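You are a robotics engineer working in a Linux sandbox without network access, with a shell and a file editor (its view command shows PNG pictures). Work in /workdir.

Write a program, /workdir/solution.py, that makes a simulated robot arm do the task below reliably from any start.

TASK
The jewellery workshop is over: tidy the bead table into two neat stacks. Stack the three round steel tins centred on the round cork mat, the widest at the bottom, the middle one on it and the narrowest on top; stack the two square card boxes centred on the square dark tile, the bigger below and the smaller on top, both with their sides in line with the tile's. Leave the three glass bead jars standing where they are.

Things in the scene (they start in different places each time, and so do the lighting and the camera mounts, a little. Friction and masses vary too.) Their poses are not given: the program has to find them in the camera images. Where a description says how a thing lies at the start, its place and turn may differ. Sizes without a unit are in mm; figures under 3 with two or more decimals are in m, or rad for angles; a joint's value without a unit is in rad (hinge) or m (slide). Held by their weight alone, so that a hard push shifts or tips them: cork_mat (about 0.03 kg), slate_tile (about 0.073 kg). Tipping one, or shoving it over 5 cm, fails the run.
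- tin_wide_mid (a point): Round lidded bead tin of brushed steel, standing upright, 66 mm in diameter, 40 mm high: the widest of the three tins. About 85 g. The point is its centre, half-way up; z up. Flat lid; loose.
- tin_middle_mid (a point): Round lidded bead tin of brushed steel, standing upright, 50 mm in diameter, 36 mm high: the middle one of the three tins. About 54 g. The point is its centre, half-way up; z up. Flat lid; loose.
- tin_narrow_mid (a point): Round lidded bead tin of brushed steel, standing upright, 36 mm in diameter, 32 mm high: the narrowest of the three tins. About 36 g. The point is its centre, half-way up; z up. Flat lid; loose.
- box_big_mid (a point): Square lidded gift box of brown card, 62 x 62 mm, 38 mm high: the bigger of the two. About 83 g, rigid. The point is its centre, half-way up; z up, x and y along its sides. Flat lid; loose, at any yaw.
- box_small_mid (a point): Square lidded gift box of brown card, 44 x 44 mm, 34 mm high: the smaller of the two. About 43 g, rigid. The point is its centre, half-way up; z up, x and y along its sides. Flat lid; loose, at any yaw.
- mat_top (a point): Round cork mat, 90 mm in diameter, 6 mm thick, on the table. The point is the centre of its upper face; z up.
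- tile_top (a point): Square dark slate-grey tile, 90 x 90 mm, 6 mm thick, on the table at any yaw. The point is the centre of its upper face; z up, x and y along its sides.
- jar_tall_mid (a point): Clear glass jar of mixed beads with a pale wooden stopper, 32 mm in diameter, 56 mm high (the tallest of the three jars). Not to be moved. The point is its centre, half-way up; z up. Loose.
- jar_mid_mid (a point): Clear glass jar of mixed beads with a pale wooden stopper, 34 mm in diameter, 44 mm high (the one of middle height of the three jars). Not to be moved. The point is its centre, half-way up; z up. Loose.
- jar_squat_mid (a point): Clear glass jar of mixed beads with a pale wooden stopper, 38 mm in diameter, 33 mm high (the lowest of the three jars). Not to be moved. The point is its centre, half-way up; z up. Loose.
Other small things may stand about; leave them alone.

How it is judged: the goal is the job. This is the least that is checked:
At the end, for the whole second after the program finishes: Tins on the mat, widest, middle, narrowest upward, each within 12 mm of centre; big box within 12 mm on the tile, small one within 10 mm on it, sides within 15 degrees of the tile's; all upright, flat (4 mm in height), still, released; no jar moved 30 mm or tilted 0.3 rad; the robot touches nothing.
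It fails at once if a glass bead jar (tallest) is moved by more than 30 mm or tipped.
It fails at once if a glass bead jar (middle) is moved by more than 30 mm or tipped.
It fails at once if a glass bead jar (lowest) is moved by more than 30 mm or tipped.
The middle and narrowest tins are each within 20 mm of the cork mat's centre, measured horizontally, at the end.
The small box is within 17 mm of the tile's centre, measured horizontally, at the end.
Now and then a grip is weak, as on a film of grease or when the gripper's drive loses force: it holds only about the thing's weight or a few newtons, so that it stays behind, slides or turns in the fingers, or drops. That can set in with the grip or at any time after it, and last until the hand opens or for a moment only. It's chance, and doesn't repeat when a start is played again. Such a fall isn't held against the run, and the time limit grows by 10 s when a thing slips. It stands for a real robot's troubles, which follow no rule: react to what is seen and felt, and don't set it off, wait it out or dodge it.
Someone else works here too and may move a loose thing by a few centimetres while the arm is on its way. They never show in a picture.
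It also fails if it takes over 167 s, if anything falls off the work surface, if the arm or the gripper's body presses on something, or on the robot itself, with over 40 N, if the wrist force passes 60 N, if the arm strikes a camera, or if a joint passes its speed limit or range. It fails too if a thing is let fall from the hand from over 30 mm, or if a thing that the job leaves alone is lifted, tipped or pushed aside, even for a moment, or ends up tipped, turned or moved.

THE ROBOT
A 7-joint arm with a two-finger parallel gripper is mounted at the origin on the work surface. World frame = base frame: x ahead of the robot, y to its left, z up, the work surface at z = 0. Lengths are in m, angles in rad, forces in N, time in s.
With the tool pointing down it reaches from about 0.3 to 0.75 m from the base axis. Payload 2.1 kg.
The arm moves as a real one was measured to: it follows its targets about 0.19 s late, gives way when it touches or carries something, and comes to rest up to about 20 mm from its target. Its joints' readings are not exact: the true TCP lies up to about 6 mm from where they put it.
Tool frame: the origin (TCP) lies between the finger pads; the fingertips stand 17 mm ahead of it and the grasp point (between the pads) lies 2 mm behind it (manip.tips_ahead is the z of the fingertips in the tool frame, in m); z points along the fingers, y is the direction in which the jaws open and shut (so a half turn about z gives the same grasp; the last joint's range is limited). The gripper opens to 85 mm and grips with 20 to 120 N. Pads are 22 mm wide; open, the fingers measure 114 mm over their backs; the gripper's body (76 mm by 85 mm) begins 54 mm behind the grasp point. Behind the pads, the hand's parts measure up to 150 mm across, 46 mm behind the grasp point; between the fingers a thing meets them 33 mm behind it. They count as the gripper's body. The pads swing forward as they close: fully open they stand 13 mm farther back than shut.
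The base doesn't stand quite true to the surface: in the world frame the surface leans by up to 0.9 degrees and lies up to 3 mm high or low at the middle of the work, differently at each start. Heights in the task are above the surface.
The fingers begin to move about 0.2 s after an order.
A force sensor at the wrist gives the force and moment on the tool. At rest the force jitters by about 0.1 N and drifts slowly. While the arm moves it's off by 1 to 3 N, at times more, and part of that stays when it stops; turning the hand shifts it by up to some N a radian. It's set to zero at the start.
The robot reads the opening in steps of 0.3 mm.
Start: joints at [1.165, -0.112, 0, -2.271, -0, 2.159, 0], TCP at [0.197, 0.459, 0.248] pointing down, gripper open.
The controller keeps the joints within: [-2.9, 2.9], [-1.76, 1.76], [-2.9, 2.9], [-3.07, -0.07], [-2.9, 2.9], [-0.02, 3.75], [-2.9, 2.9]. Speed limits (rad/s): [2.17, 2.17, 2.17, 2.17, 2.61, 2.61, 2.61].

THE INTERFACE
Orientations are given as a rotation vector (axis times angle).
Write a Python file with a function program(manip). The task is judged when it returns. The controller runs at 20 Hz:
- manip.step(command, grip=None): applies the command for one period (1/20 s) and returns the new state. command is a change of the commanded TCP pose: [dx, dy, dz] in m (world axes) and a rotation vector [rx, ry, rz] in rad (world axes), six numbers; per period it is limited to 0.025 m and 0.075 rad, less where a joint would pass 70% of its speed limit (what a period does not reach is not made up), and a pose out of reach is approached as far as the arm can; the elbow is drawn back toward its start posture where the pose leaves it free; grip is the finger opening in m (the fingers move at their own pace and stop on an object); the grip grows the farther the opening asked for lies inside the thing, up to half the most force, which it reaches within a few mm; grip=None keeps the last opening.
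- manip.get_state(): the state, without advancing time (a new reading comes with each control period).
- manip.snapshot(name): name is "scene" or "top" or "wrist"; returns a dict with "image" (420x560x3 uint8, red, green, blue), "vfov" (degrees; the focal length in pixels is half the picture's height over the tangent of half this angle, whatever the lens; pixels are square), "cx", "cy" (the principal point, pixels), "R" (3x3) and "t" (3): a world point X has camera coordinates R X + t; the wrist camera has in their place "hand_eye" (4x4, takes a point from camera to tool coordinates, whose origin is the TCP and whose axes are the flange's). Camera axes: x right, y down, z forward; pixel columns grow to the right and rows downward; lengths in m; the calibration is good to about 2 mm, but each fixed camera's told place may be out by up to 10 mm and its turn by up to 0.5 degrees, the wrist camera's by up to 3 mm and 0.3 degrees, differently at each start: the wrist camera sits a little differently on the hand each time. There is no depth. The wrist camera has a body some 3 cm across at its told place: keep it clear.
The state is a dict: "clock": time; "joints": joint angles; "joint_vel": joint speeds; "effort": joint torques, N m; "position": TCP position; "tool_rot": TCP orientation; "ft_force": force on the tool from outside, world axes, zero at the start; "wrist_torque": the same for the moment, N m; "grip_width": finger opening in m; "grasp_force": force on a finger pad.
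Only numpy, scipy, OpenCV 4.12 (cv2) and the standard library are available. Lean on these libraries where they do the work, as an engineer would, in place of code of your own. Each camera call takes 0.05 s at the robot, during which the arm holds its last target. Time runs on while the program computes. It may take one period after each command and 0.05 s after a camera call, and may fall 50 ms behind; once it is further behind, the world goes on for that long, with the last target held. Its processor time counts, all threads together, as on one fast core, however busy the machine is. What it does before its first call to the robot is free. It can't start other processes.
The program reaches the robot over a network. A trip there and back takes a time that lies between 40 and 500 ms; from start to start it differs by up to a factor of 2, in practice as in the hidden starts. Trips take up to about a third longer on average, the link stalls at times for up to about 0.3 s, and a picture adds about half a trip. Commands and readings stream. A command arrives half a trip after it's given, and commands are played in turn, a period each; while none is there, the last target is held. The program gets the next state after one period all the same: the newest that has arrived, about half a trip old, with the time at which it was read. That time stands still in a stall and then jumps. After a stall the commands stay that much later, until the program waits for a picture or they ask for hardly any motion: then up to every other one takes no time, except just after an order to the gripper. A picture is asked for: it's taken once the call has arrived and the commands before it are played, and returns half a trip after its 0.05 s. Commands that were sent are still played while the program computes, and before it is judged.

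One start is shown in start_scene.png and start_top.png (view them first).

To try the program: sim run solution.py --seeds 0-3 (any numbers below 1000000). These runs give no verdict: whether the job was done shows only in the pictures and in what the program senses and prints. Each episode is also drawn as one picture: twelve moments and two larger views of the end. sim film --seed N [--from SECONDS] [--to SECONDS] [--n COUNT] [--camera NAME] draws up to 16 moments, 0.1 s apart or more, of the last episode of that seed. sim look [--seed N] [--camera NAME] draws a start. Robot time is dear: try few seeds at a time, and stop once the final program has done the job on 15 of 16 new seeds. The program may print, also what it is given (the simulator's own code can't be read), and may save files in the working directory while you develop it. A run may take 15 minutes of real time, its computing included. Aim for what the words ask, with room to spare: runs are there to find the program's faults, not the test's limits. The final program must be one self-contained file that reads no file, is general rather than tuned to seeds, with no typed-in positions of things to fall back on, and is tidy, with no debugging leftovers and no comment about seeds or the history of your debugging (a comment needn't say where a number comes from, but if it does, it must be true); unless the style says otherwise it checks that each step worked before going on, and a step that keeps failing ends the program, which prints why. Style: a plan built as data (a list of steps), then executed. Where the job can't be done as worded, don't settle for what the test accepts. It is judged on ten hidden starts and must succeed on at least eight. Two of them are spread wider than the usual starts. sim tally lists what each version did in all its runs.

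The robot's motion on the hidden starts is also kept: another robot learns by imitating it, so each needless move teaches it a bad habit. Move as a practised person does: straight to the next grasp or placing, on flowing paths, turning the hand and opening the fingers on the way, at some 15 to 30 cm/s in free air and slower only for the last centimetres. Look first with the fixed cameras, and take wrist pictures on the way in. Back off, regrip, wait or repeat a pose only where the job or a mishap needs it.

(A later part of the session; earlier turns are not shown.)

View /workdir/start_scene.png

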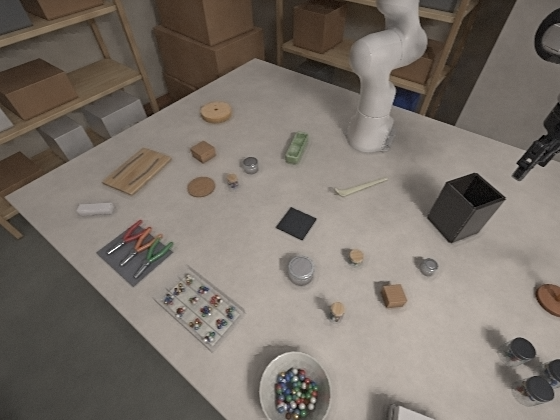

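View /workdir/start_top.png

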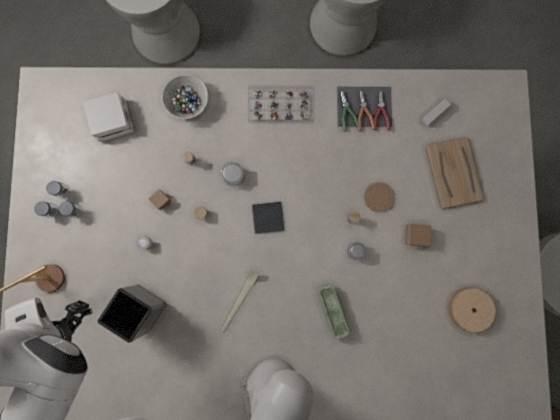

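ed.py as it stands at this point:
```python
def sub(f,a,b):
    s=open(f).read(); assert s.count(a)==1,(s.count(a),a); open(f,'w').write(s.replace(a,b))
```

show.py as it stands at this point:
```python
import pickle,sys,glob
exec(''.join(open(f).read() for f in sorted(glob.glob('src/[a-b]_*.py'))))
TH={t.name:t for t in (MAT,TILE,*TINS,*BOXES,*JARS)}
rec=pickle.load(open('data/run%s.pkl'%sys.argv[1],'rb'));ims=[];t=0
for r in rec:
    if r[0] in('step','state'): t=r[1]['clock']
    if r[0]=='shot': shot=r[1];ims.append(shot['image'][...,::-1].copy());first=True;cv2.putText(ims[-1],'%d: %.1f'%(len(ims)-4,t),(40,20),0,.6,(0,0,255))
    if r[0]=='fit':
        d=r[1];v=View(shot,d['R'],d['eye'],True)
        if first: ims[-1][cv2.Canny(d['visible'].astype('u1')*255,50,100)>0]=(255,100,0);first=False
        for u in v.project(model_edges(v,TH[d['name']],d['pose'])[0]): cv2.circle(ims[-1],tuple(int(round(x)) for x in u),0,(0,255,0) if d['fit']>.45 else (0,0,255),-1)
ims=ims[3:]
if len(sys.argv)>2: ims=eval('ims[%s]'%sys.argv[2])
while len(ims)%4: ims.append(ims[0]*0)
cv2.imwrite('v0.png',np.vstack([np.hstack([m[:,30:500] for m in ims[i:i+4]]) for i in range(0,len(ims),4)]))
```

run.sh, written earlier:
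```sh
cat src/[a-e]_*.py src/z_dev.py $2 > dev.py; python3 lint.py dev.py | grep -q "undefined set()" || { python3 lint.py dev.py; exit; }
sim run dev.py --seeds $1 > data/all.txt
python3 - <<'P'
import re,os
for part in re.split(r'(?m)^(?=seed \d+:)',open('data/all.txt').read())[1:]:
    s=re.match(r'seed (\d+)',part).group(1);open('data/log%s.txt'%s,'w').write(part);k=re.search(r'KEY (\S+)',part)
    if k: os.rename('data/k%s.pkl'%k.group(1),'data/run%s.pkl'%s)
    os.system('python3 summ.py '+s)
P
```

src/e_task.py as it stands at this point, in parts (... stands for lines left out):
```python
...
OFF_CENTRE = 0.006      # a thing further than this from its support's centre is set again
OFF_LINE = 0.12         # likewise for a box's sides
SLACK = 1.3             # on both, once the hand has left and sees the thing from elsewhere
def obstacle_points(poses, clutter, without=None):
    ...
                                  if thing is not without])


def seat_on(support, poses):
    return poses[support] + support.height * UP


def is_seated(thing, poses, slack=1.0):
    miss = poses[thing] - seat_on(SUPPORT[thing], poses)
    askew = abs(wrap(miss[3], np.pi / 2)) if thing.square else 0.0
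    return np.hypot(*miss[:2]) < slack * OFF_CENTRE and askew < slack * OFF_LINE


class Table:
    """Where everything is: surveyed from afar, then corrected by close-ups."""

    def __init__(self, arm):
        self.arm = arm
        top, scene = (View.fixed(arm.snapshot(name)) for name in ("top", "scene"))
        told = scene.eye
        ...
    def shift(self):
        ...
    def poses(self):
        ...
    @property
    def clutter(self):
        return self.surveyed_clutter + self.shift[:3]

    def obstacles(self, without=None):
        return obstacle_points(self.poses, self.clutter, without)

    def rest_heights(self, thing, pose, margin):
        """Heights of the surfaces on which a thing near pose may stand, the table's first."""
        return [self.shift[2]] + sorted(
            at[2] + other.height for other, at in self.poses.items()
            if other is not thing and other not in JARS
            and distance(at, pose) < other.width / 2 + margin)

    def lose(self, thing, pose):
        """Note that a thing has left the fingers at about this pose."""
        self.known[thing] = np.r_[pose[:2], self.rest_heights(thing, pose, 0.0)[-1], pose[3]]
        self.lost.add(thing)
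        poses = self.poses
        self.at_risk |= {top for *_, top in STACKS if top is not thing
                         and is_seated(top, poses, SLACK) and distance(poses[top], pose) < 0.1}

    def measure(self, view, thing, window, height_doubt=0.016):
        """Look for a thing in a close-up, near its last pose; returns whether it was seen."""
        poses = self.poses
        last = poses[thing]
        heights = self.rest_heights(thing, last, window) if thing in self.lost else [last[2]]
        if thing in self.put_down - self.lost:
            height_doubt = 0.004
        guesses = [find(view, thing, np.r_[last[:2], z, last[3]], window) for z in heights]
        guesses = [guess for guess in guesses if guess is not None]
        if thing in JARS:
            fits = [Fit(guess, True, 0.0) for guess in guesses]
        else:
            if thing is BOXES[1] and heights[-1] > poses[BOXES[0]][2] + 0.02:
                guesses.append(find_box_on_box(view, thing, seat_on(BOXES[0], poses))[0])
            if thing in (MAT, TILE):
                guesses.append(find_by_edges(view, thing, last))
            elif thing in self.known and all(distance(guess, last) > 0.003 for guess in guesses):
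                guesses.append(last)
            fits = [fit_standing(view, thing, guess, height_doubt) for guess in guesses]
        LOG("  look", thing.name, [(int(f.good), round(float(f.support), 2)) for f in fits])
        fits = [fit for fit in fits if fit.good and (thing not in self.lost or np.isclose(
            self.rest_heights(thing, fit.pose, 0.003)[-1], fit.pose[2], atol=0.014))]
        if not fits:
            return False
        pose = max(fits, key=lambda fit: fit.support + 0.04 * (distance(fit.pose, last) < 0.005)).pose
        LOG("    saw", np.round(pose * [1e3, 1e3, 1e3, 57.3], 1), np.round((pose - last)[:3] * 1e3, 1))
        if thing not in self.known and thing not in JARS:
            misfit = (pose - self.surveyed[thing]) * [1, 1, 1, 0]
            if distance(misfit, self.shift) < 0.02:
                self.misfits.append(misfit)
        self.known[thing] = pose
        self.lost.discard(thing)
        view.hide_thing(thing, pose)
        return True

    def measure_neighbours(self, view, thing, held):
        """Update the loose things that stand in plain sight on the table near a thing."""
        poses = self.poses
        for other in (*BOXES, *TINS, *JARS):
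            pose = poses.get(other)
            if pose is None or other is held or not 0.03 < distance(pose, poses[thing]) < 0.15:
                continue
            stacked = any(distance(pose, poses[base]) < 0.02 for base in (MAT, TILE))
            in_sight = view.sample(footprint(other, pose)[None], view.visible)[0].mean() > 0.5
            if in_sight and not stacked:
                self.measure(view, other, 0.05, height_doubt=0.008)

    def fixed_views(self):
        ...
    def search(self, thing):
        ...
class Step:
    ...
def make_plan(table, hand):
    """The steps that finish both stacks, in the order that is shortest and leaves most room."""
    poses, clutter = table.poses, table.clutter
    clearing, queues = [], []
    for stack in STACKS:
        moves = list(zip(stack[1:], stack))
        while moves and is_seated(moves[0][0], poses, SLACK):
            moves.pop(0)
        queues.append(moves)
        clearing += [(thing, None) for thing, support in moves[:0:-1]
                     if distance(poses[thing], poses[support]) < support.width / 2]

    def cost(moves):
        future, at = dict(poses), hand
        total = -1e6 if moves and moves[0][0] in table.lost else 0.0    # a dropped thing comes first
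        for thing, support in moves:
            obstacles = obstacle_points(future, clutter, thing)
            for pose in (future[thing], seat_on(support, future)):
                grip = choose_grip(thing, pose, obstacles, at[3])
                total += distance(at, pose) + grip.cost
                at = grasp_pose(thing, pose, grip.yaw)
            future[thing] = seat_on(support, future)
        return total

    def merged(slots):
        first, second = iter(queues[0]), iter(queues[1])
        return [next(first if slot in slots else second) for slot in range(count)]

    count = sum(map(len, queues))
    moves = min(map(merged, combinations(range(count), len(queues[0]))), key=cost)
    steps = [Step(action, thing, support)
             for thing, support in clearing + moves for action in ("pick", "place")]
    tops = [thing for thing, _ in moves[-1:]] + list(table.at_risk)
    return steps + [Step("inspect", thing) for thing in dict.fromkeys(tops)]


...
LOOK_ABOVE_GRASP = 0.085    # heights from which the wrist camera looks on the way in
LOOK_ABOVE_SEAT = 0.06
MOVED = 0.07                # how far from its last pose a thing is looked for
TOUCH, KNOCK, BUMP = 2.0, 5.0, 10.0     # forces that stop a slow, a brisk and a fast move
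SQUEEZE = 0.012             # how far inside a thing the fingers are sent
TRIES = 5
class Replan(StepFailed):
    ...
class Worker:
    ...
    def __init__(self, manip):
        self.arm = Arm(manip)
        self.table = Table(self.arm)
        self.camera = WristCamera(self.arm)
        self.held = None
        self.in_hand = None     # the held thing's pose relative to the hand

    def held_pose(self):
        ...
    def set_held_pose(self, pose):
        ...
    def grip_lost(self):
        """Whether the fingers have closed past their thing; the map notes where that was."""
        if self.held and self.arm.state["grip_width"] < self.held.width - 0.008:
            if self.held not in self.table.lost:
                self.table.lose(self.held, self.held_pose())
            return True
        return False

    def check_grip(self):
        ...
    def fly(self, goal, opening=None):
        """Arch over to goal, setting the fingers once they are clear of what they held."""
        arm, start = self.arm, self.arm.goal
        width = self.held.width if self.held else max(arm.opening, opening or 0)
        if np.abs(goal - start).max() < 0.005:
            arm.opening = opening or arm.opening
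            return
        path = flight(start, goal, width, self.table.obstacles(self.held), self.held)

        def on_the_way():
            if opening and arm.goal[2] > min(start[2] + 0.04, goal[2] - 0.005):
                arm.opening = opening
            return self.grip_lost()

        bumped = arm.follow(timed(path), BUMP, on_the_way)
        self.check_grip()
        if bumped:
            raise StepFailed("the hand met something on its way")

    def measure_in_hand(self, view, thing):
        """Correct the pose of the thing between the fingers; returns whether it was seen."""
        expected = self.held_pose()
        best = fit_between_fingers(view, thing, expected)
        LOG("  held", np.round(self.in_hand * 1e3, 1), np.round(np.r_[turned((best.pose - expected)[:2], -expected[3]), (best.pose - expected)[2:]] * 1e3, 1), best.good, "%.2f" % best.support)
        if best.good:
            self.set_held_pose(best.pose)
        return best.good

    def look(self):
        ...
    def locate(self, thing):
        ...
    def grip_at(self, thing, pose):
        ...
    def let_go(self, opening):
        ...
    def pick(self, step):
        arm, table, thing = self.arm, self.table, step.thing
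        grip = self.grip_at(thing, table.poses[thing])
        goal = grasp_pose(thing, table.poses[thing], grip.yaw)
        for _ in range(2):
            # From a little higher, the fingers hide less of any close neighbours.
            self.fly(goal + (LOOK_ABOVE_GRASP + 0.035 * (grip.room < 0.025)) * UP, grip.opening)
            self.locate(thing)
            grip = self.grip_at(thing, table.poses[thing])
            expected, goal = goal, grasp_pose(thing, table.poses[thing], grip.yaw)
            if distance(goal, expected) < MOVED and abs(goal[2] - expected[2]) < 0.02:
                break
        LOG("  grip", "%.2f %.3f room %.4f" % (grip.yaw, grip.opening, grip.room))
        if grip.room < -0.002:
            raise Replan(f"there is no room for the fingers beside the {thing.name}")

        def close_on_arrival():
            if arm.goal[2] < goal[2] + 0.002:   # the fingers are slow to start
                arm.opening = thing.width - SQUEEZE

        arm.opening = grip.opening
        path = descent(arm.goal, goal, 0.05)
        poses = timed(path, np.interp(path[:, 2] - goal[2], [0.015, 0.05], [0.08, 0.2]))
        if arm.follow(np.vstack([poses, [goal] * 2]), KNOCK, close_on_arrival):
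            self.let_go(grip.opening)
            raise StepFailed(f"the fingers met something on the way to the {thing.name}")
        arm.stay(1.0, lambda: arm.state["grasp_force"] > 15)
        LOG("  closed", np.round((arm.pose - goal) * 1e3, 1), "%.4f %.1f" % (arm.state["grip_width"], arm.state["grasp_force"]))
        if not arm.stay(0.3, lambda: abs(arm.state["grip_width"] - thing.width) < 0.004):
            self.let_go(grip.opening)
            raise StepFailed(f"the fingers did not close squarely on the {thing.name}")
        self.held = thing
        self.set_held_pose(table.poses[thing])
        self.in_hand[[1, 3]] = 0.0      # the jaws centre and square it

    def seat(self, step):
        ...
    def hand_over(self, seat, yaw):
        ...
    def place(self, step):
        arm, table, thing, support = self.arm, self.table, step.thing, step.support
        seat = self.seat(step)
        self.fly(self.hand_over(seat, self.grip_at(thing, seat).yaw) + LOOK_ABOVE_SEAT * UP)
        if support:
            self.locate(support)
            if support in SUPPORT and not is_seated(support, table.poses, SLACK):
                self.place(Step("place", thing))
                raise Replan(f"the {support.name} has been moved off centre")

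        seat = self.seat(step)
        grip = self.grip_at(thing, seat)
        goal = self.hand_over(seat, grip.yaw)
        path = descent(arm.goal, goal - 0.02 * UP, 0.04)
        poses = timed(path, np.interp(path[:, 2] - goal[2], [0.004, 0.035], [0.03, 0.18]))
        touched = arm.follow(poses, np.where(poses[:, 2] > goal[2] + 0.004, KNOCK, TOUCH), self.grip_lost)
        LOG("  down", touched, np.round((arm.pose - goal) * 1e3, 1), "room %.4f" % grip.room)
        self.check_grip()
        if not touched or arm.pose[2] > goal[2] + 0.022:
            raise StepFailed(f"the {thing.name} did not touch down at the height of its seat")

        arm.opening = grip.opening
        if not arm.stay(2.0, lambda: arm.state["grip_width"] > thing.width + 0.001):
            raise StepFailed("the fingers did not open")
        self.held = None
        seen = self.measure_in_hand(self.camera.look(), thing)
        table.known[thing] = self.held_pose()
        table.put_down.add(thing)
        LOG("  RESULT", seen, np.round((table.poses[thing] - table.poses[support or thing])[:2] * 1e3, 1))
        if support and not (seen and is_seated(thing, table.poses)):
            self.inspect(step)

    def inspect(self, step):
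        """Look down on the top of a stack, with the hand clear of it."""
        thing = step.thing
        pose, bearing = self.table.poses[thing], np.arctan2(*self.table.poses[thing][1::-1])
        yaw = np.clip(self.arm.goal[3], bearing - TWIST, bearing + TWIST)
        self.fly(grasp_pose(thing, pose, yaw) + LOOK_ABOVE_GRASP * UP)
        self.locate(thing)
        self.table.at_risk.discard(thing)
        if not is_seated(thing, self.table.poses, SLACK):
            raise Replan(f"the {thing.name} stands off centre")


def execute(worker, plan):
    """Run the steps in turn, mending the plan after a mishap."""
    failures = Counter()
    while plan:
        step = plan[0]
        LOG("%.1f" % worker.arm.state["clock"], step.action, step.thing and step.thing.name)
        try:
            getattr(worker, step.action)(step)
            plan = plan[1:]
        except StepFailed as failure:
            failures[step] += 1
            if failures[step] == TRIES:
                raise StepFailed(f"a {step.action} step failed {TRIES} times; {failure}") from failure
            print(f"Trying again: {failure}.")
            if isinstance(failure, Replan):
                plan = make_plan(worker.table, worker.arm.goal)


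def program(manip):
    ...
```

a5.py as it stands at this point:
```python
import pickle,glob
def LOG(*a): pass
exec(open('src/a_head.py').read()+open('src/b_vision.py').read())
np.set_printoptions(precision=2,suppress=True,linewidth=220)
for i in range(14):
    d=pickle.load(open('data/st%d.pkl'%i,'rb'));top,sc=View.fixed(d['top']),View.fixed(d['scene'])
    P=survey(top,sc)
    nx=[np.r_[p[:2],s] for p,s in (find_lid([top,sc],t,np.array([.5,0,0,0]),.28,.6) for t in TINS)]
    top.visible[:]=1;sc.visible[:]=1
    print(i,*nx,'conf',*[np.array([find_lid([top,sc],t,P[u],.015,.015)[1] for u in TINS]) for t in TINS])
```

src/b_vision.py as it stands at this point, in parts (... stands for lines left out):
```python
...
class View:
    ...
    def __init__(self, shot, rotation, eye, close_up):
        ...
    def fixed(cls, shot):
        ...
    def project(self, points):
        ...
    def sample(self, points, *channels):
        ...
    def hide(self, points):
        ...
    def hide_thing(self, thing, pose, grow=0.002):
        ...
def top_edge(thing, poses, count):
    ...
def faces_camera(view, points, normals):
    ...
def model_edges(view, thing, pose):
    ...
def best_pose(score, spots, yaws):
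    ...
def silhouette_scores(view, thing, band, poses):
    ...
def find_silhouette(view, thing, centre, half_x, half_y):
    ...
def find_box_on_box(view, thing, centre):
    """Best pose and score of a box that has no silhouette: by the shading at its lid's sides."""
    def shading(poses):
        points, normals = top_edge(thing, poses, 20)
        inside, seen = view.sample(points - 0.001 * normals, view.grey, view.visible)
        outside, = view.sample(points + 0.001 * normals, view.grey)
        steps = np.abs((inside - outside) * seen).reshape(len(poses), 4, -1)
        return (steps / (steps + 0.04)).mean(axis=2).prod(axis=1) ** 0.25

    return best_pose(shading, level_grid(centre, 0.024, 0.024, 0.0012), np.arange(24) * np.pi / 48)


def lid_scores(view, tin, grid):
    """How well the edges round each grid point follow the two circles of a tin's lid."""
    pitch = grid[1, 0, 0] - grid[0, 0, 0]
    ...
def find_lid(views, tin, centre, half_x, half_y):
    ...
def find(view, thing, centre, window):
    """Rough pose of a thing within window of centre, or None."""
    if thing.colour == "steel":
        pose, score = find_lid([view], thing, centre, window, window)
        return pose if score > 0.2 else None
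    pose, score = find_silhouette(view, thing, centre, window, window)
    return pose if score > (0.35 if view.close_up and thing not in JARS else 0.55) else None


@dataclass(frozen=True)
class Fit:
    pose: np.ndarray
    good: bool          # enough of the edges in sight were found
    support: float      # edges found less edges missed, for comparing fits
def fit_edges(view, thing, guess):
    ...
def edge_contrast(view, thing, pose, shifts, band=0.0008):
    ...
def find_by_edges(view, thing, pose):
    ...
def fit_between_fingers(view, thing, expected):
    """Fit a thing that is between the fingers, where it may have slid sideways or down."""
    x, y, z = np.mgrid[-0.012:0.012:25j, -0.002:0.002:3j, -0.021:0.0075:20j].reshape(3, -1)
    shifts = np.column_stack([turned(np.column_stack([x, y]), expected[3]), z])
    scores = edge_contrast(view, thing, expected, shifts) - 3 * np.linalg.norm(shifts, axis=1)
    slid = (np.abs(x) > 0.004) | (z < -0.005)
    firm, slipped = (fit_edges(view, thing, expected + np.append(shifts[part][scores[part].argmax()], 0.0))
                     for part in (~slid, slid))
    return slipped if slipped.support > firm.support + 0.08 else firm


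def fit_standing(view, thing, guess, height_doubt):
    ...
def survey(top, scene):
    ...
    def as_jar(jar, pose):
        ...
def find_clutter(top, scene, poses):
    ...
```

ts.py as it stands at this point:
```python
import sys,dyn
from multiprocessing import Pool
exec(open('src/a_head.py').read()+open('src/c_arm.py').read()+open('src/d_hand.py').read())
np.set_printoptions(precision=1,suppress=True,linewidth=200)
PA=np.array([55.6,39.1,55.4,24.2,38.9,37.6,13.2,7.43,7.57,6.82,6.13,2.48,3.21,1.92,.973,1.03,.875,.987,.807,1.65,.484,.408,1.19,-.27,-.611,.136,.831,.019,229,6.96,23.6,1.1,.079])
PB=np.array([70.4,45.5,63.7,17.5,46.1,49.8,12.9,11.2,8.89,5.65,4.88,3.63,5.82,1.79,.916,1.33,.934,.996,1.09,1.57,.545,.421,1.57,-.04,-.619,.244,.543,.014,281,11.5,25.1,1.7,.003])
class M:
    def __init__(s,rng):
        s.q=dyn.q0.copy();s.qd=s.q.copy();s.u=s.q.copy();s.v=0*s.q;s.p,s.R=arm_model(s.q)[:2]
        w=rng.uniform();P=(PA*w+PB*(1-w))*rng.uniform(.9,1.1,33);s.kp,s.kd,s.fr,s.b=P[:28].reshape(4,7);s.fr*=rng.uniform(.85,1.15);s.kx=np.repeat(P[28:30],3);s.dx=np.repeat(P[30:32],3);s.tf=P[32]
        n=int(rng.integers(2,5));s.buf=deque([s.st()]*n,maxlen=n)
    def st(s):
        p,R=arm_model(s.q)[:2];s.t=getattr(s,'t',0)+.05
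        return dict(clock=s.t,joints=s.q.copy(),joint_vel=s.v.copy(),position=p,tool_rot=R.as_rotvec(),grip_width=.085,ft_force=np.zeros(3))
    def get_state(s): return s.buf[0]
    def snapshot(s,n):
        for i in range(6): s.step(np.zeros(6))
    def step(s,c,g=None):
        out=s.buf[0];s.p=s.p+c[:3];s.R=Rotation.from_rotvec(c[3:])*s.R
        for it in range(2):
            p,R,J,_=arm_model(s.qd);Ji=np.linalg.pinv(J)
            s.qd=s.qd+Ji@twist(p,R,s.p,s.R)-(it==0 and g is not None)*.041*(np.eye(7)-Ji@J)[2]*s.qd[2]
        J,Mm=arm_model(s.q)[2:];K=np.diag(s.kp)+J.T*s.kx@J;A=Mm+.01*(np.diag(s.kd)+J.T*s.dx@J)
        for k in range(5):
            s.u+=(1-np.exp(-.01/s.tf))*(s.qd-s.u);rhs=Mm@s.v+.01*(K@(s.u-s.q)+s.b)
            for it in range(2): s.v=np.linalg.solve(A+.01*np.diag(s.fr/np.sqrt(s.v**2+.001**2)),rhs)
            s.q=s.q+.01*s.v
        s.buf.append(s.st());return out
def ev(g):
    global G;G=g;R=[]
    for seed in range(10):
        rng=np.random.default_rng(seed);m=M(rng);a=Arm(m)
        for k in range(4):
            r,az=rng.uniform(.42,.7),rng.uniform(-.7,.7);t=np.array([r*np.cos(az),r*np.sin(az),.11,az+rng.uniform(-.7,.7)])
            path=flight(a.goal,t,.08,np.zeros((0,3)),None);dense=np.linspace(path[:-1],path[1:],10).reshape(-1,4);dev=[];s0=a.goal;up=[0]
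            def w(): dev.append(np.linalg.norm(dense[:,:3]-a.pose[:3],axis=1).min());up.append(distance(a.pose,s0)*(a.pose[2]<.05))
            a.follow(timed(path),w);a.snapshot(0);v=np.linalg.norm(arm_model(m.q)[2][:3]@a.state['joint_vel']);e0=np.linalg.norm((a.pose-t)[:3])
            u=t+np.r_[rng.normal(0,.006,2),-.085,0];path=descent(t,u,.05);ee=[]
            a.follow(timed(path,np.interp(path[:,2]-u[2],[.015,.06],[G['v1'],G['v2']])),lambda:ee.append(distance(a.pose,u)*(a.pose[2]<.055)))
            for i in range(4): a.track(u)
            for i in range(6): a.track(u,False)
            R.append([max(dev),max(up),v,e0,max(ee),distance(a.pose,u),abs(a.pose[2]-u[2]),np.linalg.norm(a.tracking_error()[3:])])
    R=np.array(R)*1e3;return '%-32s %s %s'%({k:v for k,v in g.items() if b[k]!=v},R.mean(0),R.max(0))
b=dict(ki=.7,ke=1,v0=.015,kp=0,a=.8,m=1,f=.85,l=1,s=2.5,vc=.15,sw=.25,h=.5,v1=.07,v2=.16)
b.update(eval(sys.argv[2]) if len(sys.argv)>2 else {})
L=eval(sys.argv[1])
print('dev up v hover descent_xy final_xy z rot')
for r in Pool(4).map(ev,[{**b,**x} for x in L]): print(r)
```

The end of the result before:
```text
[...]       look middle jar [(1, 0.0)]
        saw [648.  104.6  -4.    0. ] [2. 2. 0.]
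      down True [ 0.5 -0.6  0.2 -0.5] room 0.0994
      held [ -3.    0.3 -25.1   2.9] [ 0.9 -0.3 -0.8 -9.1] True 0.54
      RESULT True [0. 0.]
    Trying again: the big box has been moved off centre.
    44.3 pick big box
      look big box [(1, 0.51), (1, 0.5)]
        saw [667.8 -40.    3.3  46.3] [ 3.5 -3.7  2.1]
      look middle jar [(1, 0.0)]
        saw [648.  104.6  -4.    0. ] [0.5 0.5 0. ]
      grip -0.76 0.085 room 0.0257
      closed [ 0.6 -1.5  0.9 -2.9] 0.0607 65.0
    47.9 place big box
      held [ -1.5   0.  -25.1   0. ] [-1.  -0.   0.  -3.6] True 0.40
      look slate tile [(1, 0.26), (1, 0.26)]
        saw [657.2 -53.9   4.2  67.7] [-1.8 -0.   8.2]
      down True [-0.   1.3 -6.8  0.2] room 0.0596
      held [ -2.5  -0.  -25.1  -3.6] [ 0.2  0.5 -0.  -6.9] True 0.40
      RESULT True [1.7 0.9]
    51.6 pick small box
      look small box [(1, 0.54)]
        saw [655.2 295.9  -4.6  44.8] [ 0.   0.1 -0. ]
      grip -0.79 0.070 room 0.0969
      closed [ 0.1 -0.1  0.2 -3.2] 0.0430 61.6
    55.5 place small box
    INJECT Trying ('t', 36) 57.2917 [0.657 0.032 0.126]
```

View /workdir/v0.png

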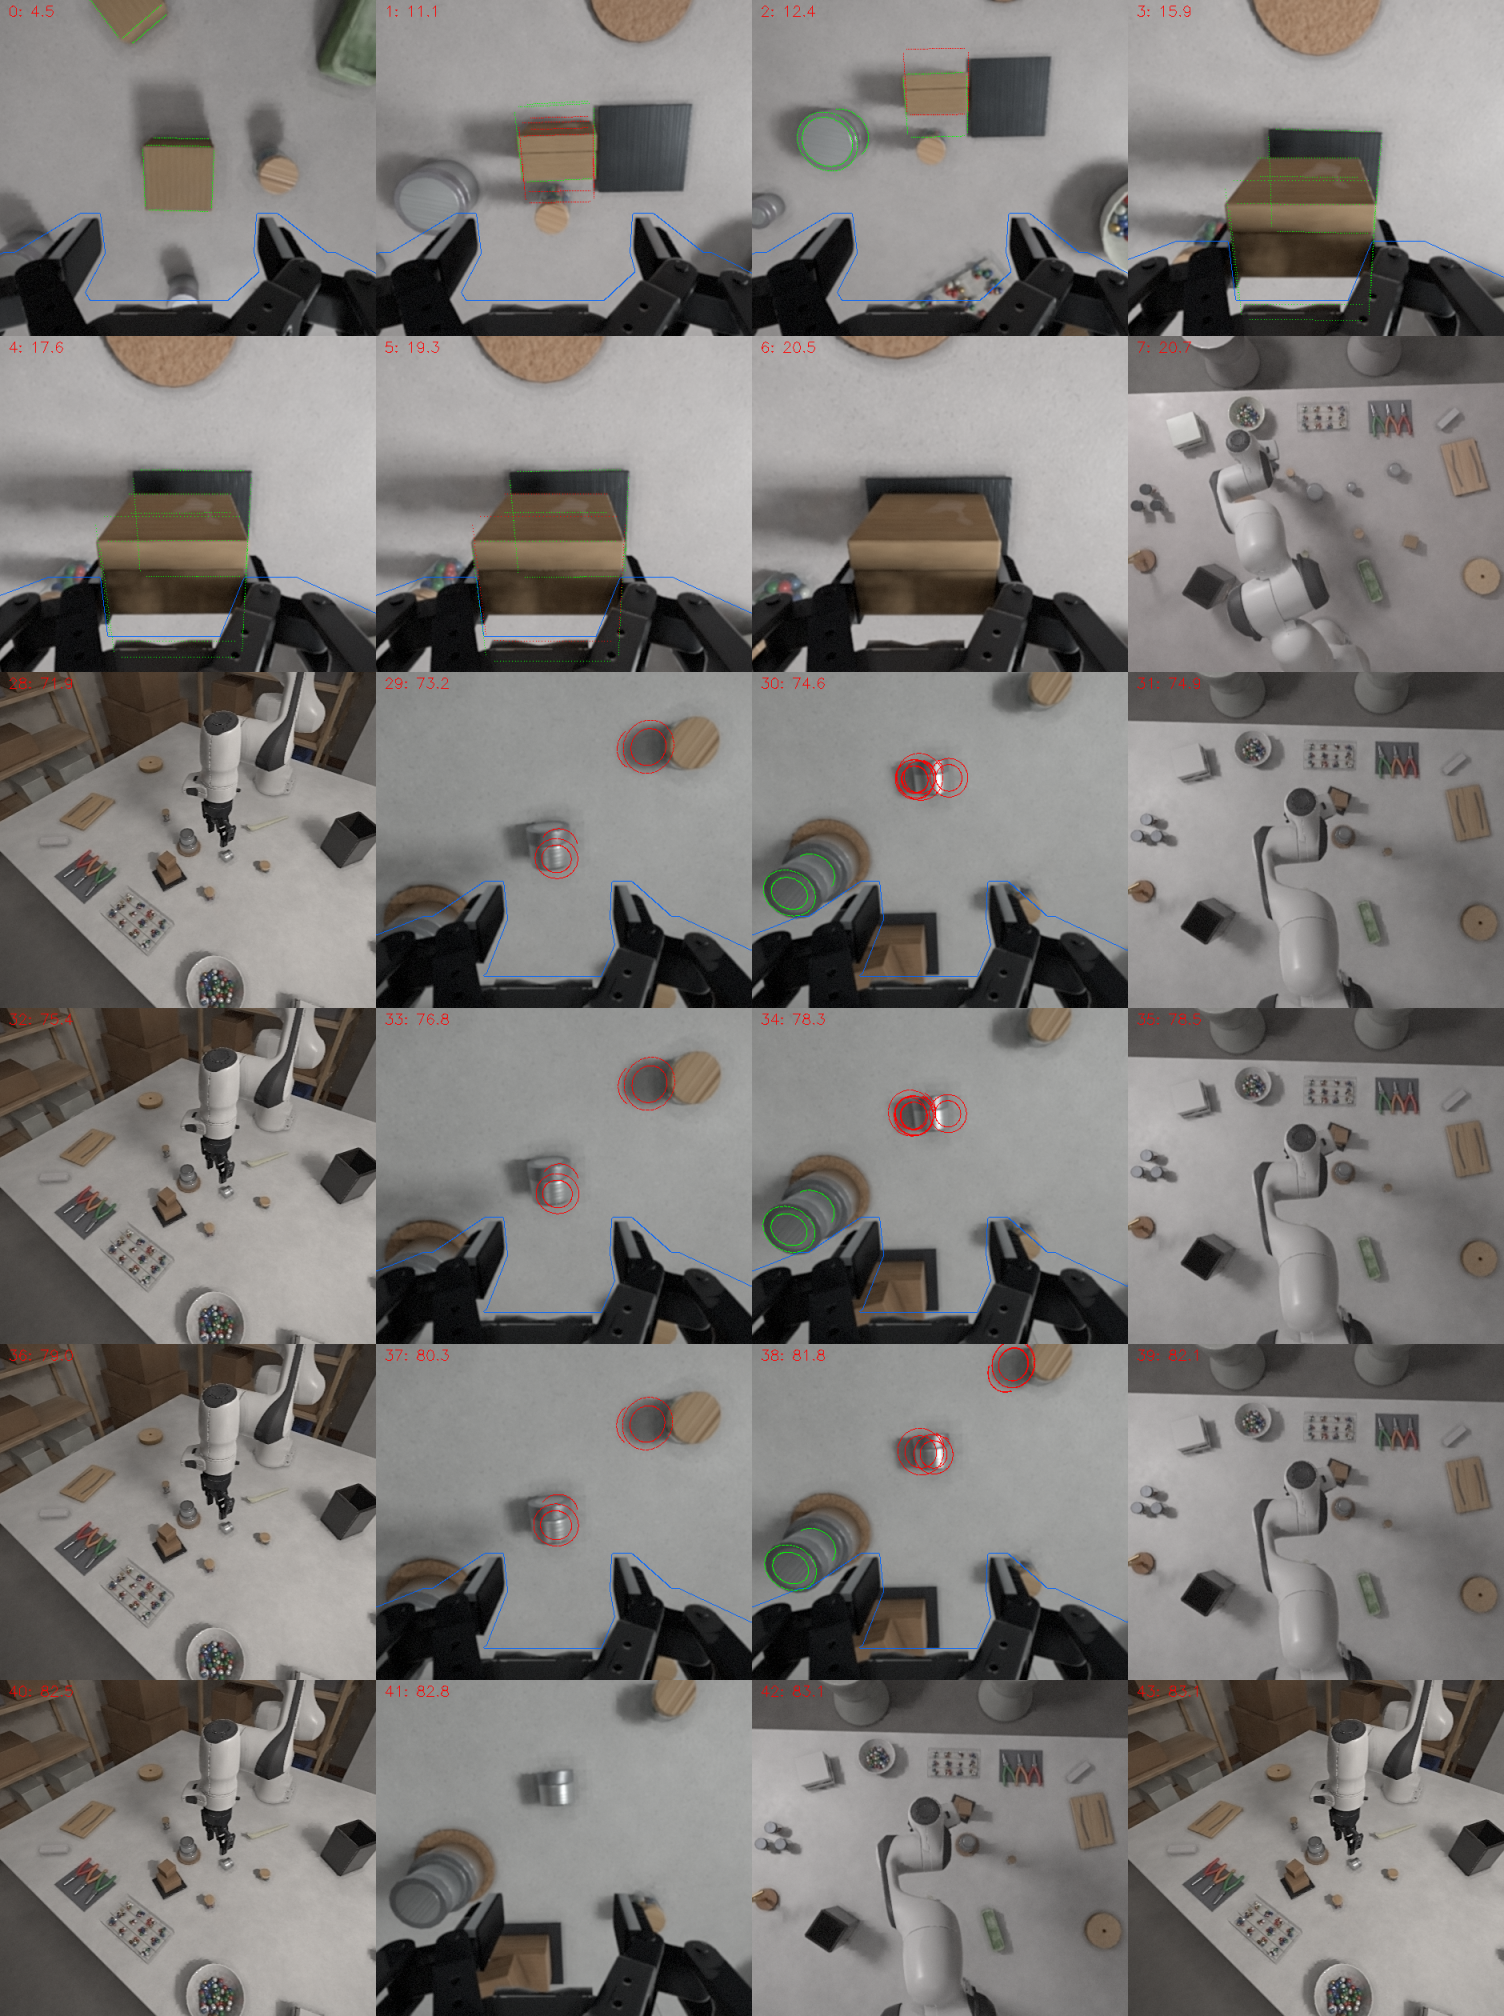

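```bash
cd /workdir; python3 - <<'E'
from ed import sub
f='src/e_task.py'
s=open(f).read()
a=s.index("def is_seated");b=s.index("class Table")
s=s[:a]+s[b:]
s=s.replace('''    def rest_heights(''','''    def is_seated(self, thing, slack=SLACK):
        """Whether a thing is known to stand centred and in line on its support."""
        poses = self.poses
        miss = poses[thing] - seat_on(SUPPORT[thing], poses)
        askew = abs(wrap(miss[3], np.pi / 2)) if thing.square else 0.0
        return (thing not in self.lost and abs(miss[2]) < 0.02
                and np.hypot(*miss[:2]) < slack * OFF_CENTRE and askew < slack * OFF_LINE)

    def rest_heights(''')
for x,y in [("is_seated(top, poses, SLACK)","self.is_seated(top)"),("is_seated(moves[0][0], poses, SLACK)","table.is_seated(moves[0][0])"),("is_seated(support, table.poses, SLACK)","table.is_seated(support)"),("is_seated(thing, table.poses)","table.is_seated(thing, slack=1.0)"),("is_seated(thing, self.table.poses, SLACK)","self.table.is_seated(thing)"),
("self.table.lose(self.held, self.held_pose())","self.table.lose(self.held, self.arm.goal)"),
("        bumped = arm.follow(timed(path), BUMP, on_the_way)","        poses = timed(path)\n        leaving = path_length(poses) < 0.04     # a force left over from a contact is no bump\n        bumped = arm.follow(poses, np.where(leaving, np.inf, BUMP), on_the_way)"),
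("        if not touched or arm.pose[2] > goal[2] + 0.022:","        if not touched or (support and arm.pose[2] > goal[2] + 0.022):"),
("        self.held = None\n        seen =","        self.held = None\n        sunk = goal[2] - arm.pose[2]    # a weak grip lets the fingers slide down the thing\n        self.in_hand[2] += max(sunk - 0.006, 0.0)\n        seen ="),
("                plan = make_plan(worker.table, worker.arm.goal)\n",'''                plan = make_plan(worker.table, worker.arm.goal)
            elif worker.held and step.support and failures[step] == 2:
                plan = [Step("place", step.thing), Step("pick", step.thing)] + plan
'''),
]:
    assert s.count(x)==1,x; s=s.replace(x,y)
a=s.index("    def measure(self");b=s.index("        if thing not in self.known and")
s=s[:a]+'''    def candidates(self, view, thing, window, height_doubt):
        """The fits that a close-up offers for a thing near its last pose."""
        poses = self.poses
        last, lost = poses[thing], thing in self.lost
        heights = self.rest_heights(thing, last, window) if lost else [last[2]]
        guesses = [find(view, thing, np.r_[last[:2], z, last[3]], window) for z in heights]
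        guesses = [guess for guess in guesses if guess is not None]
        if thing in JARS:
            return [Fit(guess, True, 1.0) for guess in guesses]
        if thing is BOXES[1] and heights[-1] > poses[BOXES[0]][2] + 0.02:
            guesses.append(find_box_on_box(view, thing, seat_on(BOXES[0], poses)))
        if thing in (MAT, TILE):
            guesses.append(find_by_edges(view, thing, last))
        elif thing in self.known and all(distance(guess, last) > 0.003 for guess in guesses):
            guesses.append(last)
        if thing in self.put_down and not lost:
            height_doubt = 0.004
        fits = [fit_standing(view, thing, guess, height_doubt) for guess in guesses]
        LOG("  look", thing.name, [(int(f.good), round(float(f.support), 2)) for f in fits])
        if lost:    # it must rest on something, and a box on its side matches only in part
            fits = [fit for fit in fits if fit.support > (0.32 if thing.square else 0.1)
                    and abs(self.rest_heights(thing, fit.pose, 0.003)[-1] - fit.pose[2]) < 0.016]
        return [fit for fit in fits if fit.good]

    def measure(self, view, thing, window, height_doubt=0.016, least_support=0.0):
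        """Update a thing's pose from a close-up; returns whether it was seen."""
        last = self.poses[thing]
        fits = [fit for fit in self.candidates(view, thing, window, height_doubt)
                if fit.support > least_support]
        if not fits:
            return False
        pose = max(fits, key=lambda fit: fit.support + 0.04 * (distance(fit.pose, last) < 0.005)).pose
        LOG("    saw", thing.name, np.round(pose * [1e3, 1e3, 1e3, 57.3], 1), np.round((pose - last)[:3] * 1e3, 1))
'''+s[b:]
x='''            in_sight = view.sample(footprint(other, pose)[None], view.visible)[0].mean() > 0.5
            if in_sight and not stacked:
                self.measure(view, other, 0.05, height_doubt=0.008)'''
assert x in s
s=s.replace(x,'''            in_sight = view.sample(footprint(other, pose)[None], view.visible)[0].mean()
            if in_sight > (0.5 if other in JARS else 0.1) and not stacked:
                self.measure(view, other, 0.05, height_doubt=0.008, least_support=0.12)''')
x='''            self.locate(thing)
            grip = self.grip_at'''
s=s.replace(x,'''            self.locate(thing)
            if step.support and table.is_seated(thing, slack=1.0):
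                raise Replan(f"the {thing.name} has come down in its place")
            grip = self.grip_at''')
s=s.replace("Trying again:","Carrying on after a mishap:").replace("fit.support","fit.merit").replace("f.support","f.merit").replace("least_support","least_merit")
open(f,'w').write(s)
f='src/b_vision.py'
sub(f,"np.arange(24) * np.pi / 48)","np.arange(24) * np.pi / 48)[0]");sub(f,"Best pose and score of a box that","Rough pose of a box that")
sub(f,"    support: float      # edges found less edges missed, for comparing fits","    merit: float        # grows with the length and strength of the edges found")
sub(f,"slipped.support > firm.support","slipped.merit > firm.merit")
sub('src/z_dev.py','r.support','r.merit');sub('summ.py','Trying','Trying|mishap')
# gentler injection: stays behind, slides, drops in transit, drops just above the seat
s=open('inj.py').read();a=s.index("    MODE=");b=s.index("    class M")
open('inj.py','w').write(s[:a]+"    MODE=[{1:('t',3),4:('t',20),7:('s',6)},{2:('s',2),4:('t',8),6:('t',30)},{1:('t',22),4:('s',5),6:('t',2)}][int(manip.snapshot('top')['t'][2]*1e5%3)]\n"+s[b:])
E
grep -h -A1 -E "pick (big|small)" data/log{20,21,22,23,24,26}.txt | grep look | sed 's/.*look//' | tr -d '\n'; echo
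sed -i 's/rng.uniform(.42,.7),rng.uniform(-.7,.7)/rng.choice([.33,.75]),rng.uniform(-.9,.9)/; s/,.11,az/,rng.choice([.11,.19]),az/' ts.py; OPENBLAS_NUM_THREADS=1 python3 ts.py "[dict(v1=.08,v2=.2)]"
bash run.sh 27-29 inj.py
```

```text
 big box [(1, 0.57)] small box [(1, 0.46)] big box [(1, 0.6)] small box [(1, 0.51)] big box [(1, 0.53)] small box [(1, 0.58)] big box [(1, 0.6)] small box [(1, 0.61)] big box [(1, 0.55)] small box [(1, 0.61)] big box [(1, 0.6)] small box [(1, 0.5)] big box [(1, 0.51), (1, 0.5)] small box [(1, 0.54)]
dev up v hover descent_xy final_xy z rot
seed 27: stopped at 9.69 s: the program stopped with an error, or used up its computing time (9.69 s, 0.36 s of it while the program computed)
peaks : {'wrist_N': 8.29, 'joint_speed': 0.33}; upsets: ['tin_wide was moved 32 mm at 2.6 s']
Traceback (most recent call last):
AttributeError: 'Fit' object has no attribute 'support'
| lid 0.62 | lid 0.61 | lid 0.56 | nextlid 0.34 | handeye [0.3 1.8 0.2]
  result [] downz [] closed [2.5] room [24]
  unseen []
seed 28: stopped at 11.47 s: the program stopped with an error, or used up its computing time (11.47 s, 0.38 s of it while the program computed)
peaks : {'wrist_N': 9.47, 'joint_speed': 0.23}
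Traceback (most recent call last):
AttributeError: 'Fit' object has no attribute 'support'
| lid 0.66 | lid 0.62 | lid 0.61 | nextlid 0.34 | handeye [ 1.6 -1.3  0. ]
INJECT Trying ('t', 3) 5.2667 [0.495 0.285 0.028]
Carrying on after a mishap: the big box slipped from the fingers.
  result [] downz [] closed [0.3, 1.3] room [47, 44]
  unseen []
seed 29: stopped at 14.60 s: the program stopped with an error, or used up its computing time (14.6 s, 0.32 s of it while the program computed)
peaks : {'wrist_N': 10.42, 'joint_speed': 0.47}
Traceback (most recent call last):
AttributeError: 'Fit' object has no attribute 'support'
| lid 0.64 | lid 0.59 | lid 0.58 | nextlid 0.31 | handeye [-1.6  0.2  2.5]
INJECT Trying ('t', 3) 5.2167 [0.458 0.276 0.02 ]
Carrying on after a mishap: the big box slipped from the fingers.
  result [] downz [] closed [1.3, 2.0] room [20, 54]
  unseen []
multiprocessing.pool.RemoteTraceback: 
"""
Traceback (most recent call last):
  File "/workdir/ts.py", line 37, in ev
    a.follow(timed(path),w);a.snapshot(0);v=np.linalg.norm(arm_model(m.q)[2][:3]@a.state['joint_vel']);e0=np.linalg.norm((a.pose-t)[:3])
    ~~~~~~~~^^^^^^^^^^^^^^^
  File "<string>", line 270, in follow
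TypeError: '>' not supported between instances of 'float' and 'function'
"""

The above exception was the direct cause of the following exception:

Traceback (most recent call last):
  File "/workdir/ts.py", line 48, in <module>
    for r in Pool(4).map(ev,[{**b,**x} for x in L]): print(r)
             ~~~~~~~~~~~^^^^^^^^^^^^^^^^^^^^^^^^^^^
TypeError: '>' not supported between instances of 'float' and 'function'
```

```bash
cd /workdir; sed -i 's/best.support/best.merit/' src/e_task.py; grep -n "\.support" src/*.py | grep -v "step.support"
cat > smoke.py <<'E'
import pickle,sys,io,contextlib
rec=[r for r in pickle.load(open('data/run22.pkl','rb')) if r[0]!='fit'];i=0;st=rec[0][1]
class M:
    def get_state(s): return st
    def step(s,c,g=None):
        global i,st
        if rec[i+1][0]=='step': i+=1;st=rec[i][1]
        return st
    def snapshot(s,n):
        global i,st
        while rec[i][0]!='shot': i+=1
        assert rec[i][2]==n;i+=1;st=rec[i][1];return rec[i-1][1]
g={'LOG':lambda *a:0,'__name__':'__main__'};exec(open(sys.argv[1]).read(),g);g['program'](M())
E
sed -i '1i cat src/[a-e]_*.py > /tmp/x.py; python3 smoke.py /tmp/x.py || exit' run.sh
sed -i 's/a.follow(timed(path),w)/a.follow(timed(path),99,w)/; s/\])),lambda:ee/])),99,lambda:ee/' ts.py; OPENBLAS_NUM_THREADS=1 python3 ts.py "[dict(v1=.08,v2=.2)]"
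bash run.sh 27-29 inj.py
```

```text
dev up v hover descent_xy final_xy z rot
{'v1': 0.08, 'v2': 0.2}          [3.6 0.7 1.8 1.8 1.2 1.  0.8 4.2] [9.8 3.  6.  5.  3.2 2.5 4.5 9.7]
Both stacks are built.
seed 27: ran (40.81 s, 2.8 s of it while the program computed)
peaks : {'wrist_N': 25.06, 'joint_speed': 0.48}; upsets: ['tin_wide was moved 32 mm at 2.6 s']
| lid 0.62 | lid 0.61 | lid 0.56 | nextlid 0.34 | handeye [0.3 1.8 0.2]
INJECT Trying ('s', 2) 17.2667 [ 0.648 -0.138  0.134]
Carrying on after a mishap: the middle tin slipped from the fingers.
INJECT Trying ('t', 8) 21.075 [ 0.658 -0.128  0.078]
Carrying on after a mishap: the middle tin slipped from the fingers.
Carrying on after a mishap: the middle tin is not standing where it was expected.
Carrying on after a mishap: the middle tin is not standing where it was expected.
Carrying on after a mishap: the middle tin is not standing where it was expected.
Carrying on after a mishap: the middle tin is not standing where it was expected.
Stopped: a pick step failed 5 times; the middle tin is not standing where it was expected.
  result [2.0] downz [0.3, 27.4] closed [2.5, 0.8, 0.8] room [24, 83, 53]
  unseen ['look middle tin [(0, 0.02), (0, -0.03), (0, -0.05), (0, -0.0), (0, -0.02), (0, 0.0)]', 'look middle tin [(0, 0.07), (0, 0.0), (0, 0.1)]', 'look middle tin [(0, 0.1), (0, 0.08), (0, -0.01), (0, 0.08)]', 'look middle tin [(0, 0.1), (0, 0.07), (0, 0.06), (0, 0.1)]', 'look middle tin [(0, 0.11), (0, 0.1), (0, 0.02), (0, 0.06)]', 'look middle tin [(0, 0.08), (0, 0.03), (0, 0.09), (0, 0.1)]', 'look middle tin [(0, 0.09), (0, 0.03), (0, -0.01), (0, 0.08)]', 'look middle tin [(0, 0.05), (0, 0.06), (0, 0.11), (0, 0.08)]', 'look middle tin [(0, 0.09), (0, 0.01), (0, 0.01), (0, 0.09)]']
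seed 28: ran (52.34 s, 0.8 s of it while the program computed)
peaks : {'wrist_N': 14.7, 'joint_speed': 0.54}
| lid 0.66 | lid 0.62 | lid 0.61 | nextlid 0.34 | handeye [ 1.6 -1.3  0. ]
INJECT Trying ('t', 3) 5.2583 [0.495 0.285 0.028]
Carrying on after a mishap: the big box slipped from the fingers.
INJECT Trying ('t', 20) 24.3917 [ 0.423 -0.161  0.125]
Carrying on after a mishap: the small box slipped from the fingers.
INJECT Trying ('s', 6) 47.9667 [ 0.547 -0.084  0.17 ]
Both stacks are built.
  result [1.5, 0.2, 0.9, 2.5, 2.9] downz [0.8, -2.5, -3.7, 0.3, 11.3] closed [0.4, 1.4, 0.9, 1.1, 1.8, 1.0, 0.4] room [47, 44, 25, 88, 40, 68, 33]
  unseen []
seed 29: ran (54.98 s, 0.68 s of it while the program computed)
peaks : {'wrist_N': 10.65, 'joint_speed': 0.48}
| lid 0.64 | lid 0.59 | lid 0.58 | nextlid 0.31 | handeye [-1.6  0.2  2.5]
INJECT Trying ('t', 3) 5.2583 [0.458 0.276 0.02 ]
Carrying on after a mishap: the big box slipped from the fingers.
INJECT Trying ('t', 20) 28.8167 [ 0.576 -0.054  0.127]
Carrying on after a mishap: the small box slipped from the fingers.
INJECT Trying ('s', 6) 50.7917 [0.62  0.277 0.164]
Both stacks are built.
  result [0.1, 0.8, 1.9, 1.5, 5.1] downz [3.9, -0.8, -6.1, 3.5, 8.7] closed [1.2, 2.1, 1.4, 0.4, 1.5, 0.4, 0.4] room [20, 55, 24, 48, 16, 60, 90]
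  unseen []
```

```bash
cd /workdir; python3 show.py 27 4:8; mv v0.png a.png; python3 show.py 28 -7:-3; mv v0.png b.png; python3 show.py 29 -7:-3; python3 -c "
import cv2,numpy as np;cv2.imwrite('v0.png',np.vstack([cv2.imread(x+'.png') for x in ('a','b','v0')]))"; sed -n '/place middle/,/not standing/p' data/log27.txt | head -30; tail -14 data/log29.txt
```

View /workdir/v0.png

```text
    14.7 place middle tin
      held [ -0.5   0.  -26.9   0. ] [ 1.5 -0.  -0.9  0. ] True 0.36
      look wide tin [(1, 0.14)]
        saw wide tin [ 646.8 -137.9    8.2    0. ] [-1.4 -0.5  0. ]
      look narrow tin [(1, 0.23)]
        saw narrow tin [ 526.2 -147.7   -8.     0. ] [ 0.3 -0.1 -4. ]
    INJECT Trying ('s', 2) 17.2667 [ 0.648 -0.138  0.134]
      down True [ 2.   3.5 27.4  1.1] room 0.0816
    Carrying on after a mishap: the middle tin slipped from the fingers.
    17.9 pick middle tin
      look middle tin [(0, -0.0), (0, 0.01), (1, 0.18), (1, 0.23), (0, -0.01)]
        saw middle tin [ 658.4 -126.5   46.9    0. ] [12.7 11.8 -1.3]
      look narrow tin [(1, 0.14)]
        saw narrow tin [ 524.8 -148.5  -16.     0. ] [-1.4 -0.8 -8. ]
      grip 0.25 0.076 room 0.0527
      closed [ 0.4 -0.7  1.5  0.6] 0.0481 61.7
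    20.7 place middle tin
    INJECT Trying ('t', 8) 21.075 [ 0.658 -0.128  0.078]
    Carrying on after a mishap: the middle tin slipped from the fingers.
    22.1 pick middle tin
      look middle tin [(0, -0.04), (0, -0.05), (0, -0.03), (1, 0.16), (0, 0.06)]
      look middle tin [(0, 0.02), (0, -0.03), (0, -0.05), (0, -0.0), (0, -0.02), (0, 0.0)]
    Carrying on after a mishap: the middle tin is not standing where it was expected.
        saw middle tin [621.3 275.   38.3  -0. ] [ 1.1 -1.7 -4.2]
    INJECT Trying ('s', 6) 50.7917 [0.62  0.277 0.164]
      down True [-0.1  2.7  8.7  7. ] room 0.1000
      held [  1.4  -0.3 -31.4   0. ] [-2.3 -0.4 -2.6 -0. ] True 0.26
      RESULT True [-0.9  5. ]
    51.9 inspect narrow tin
      look narrow tin [(1, 0.3)]
        saw narrow tin [620.5 279.1  75.   -0. ] [ 0.2 -1.  -4.7]
    Both stacks are built.
    KEY 0.5037125
seed 27 drawn, picture: /workdir/pics/film_40_27.png
seed 28 drawn, picture: /workdir/pics/film_40_28.png
seed 29 drawn, picture: /workdir/pics/film_40_29.png
3 run
```

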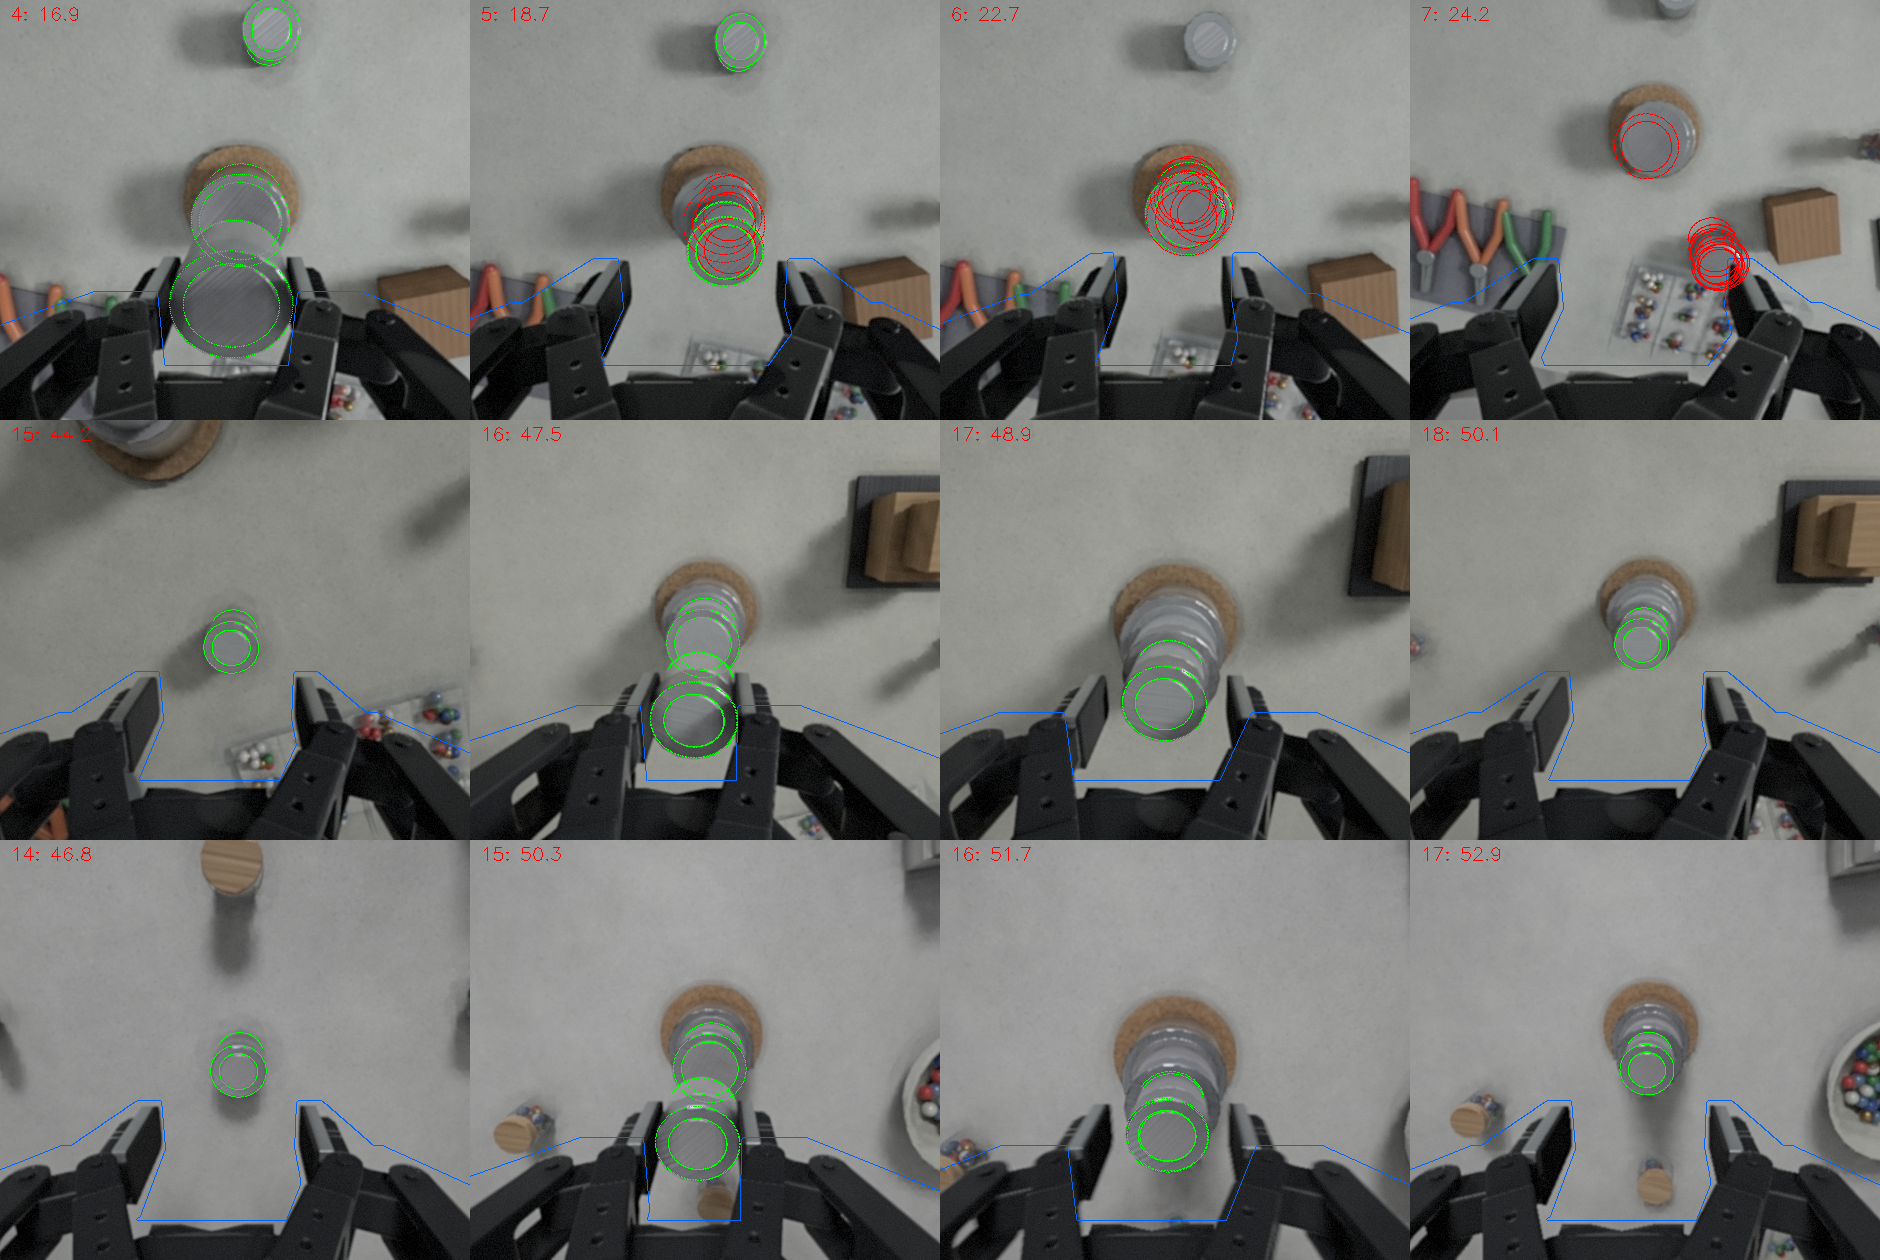

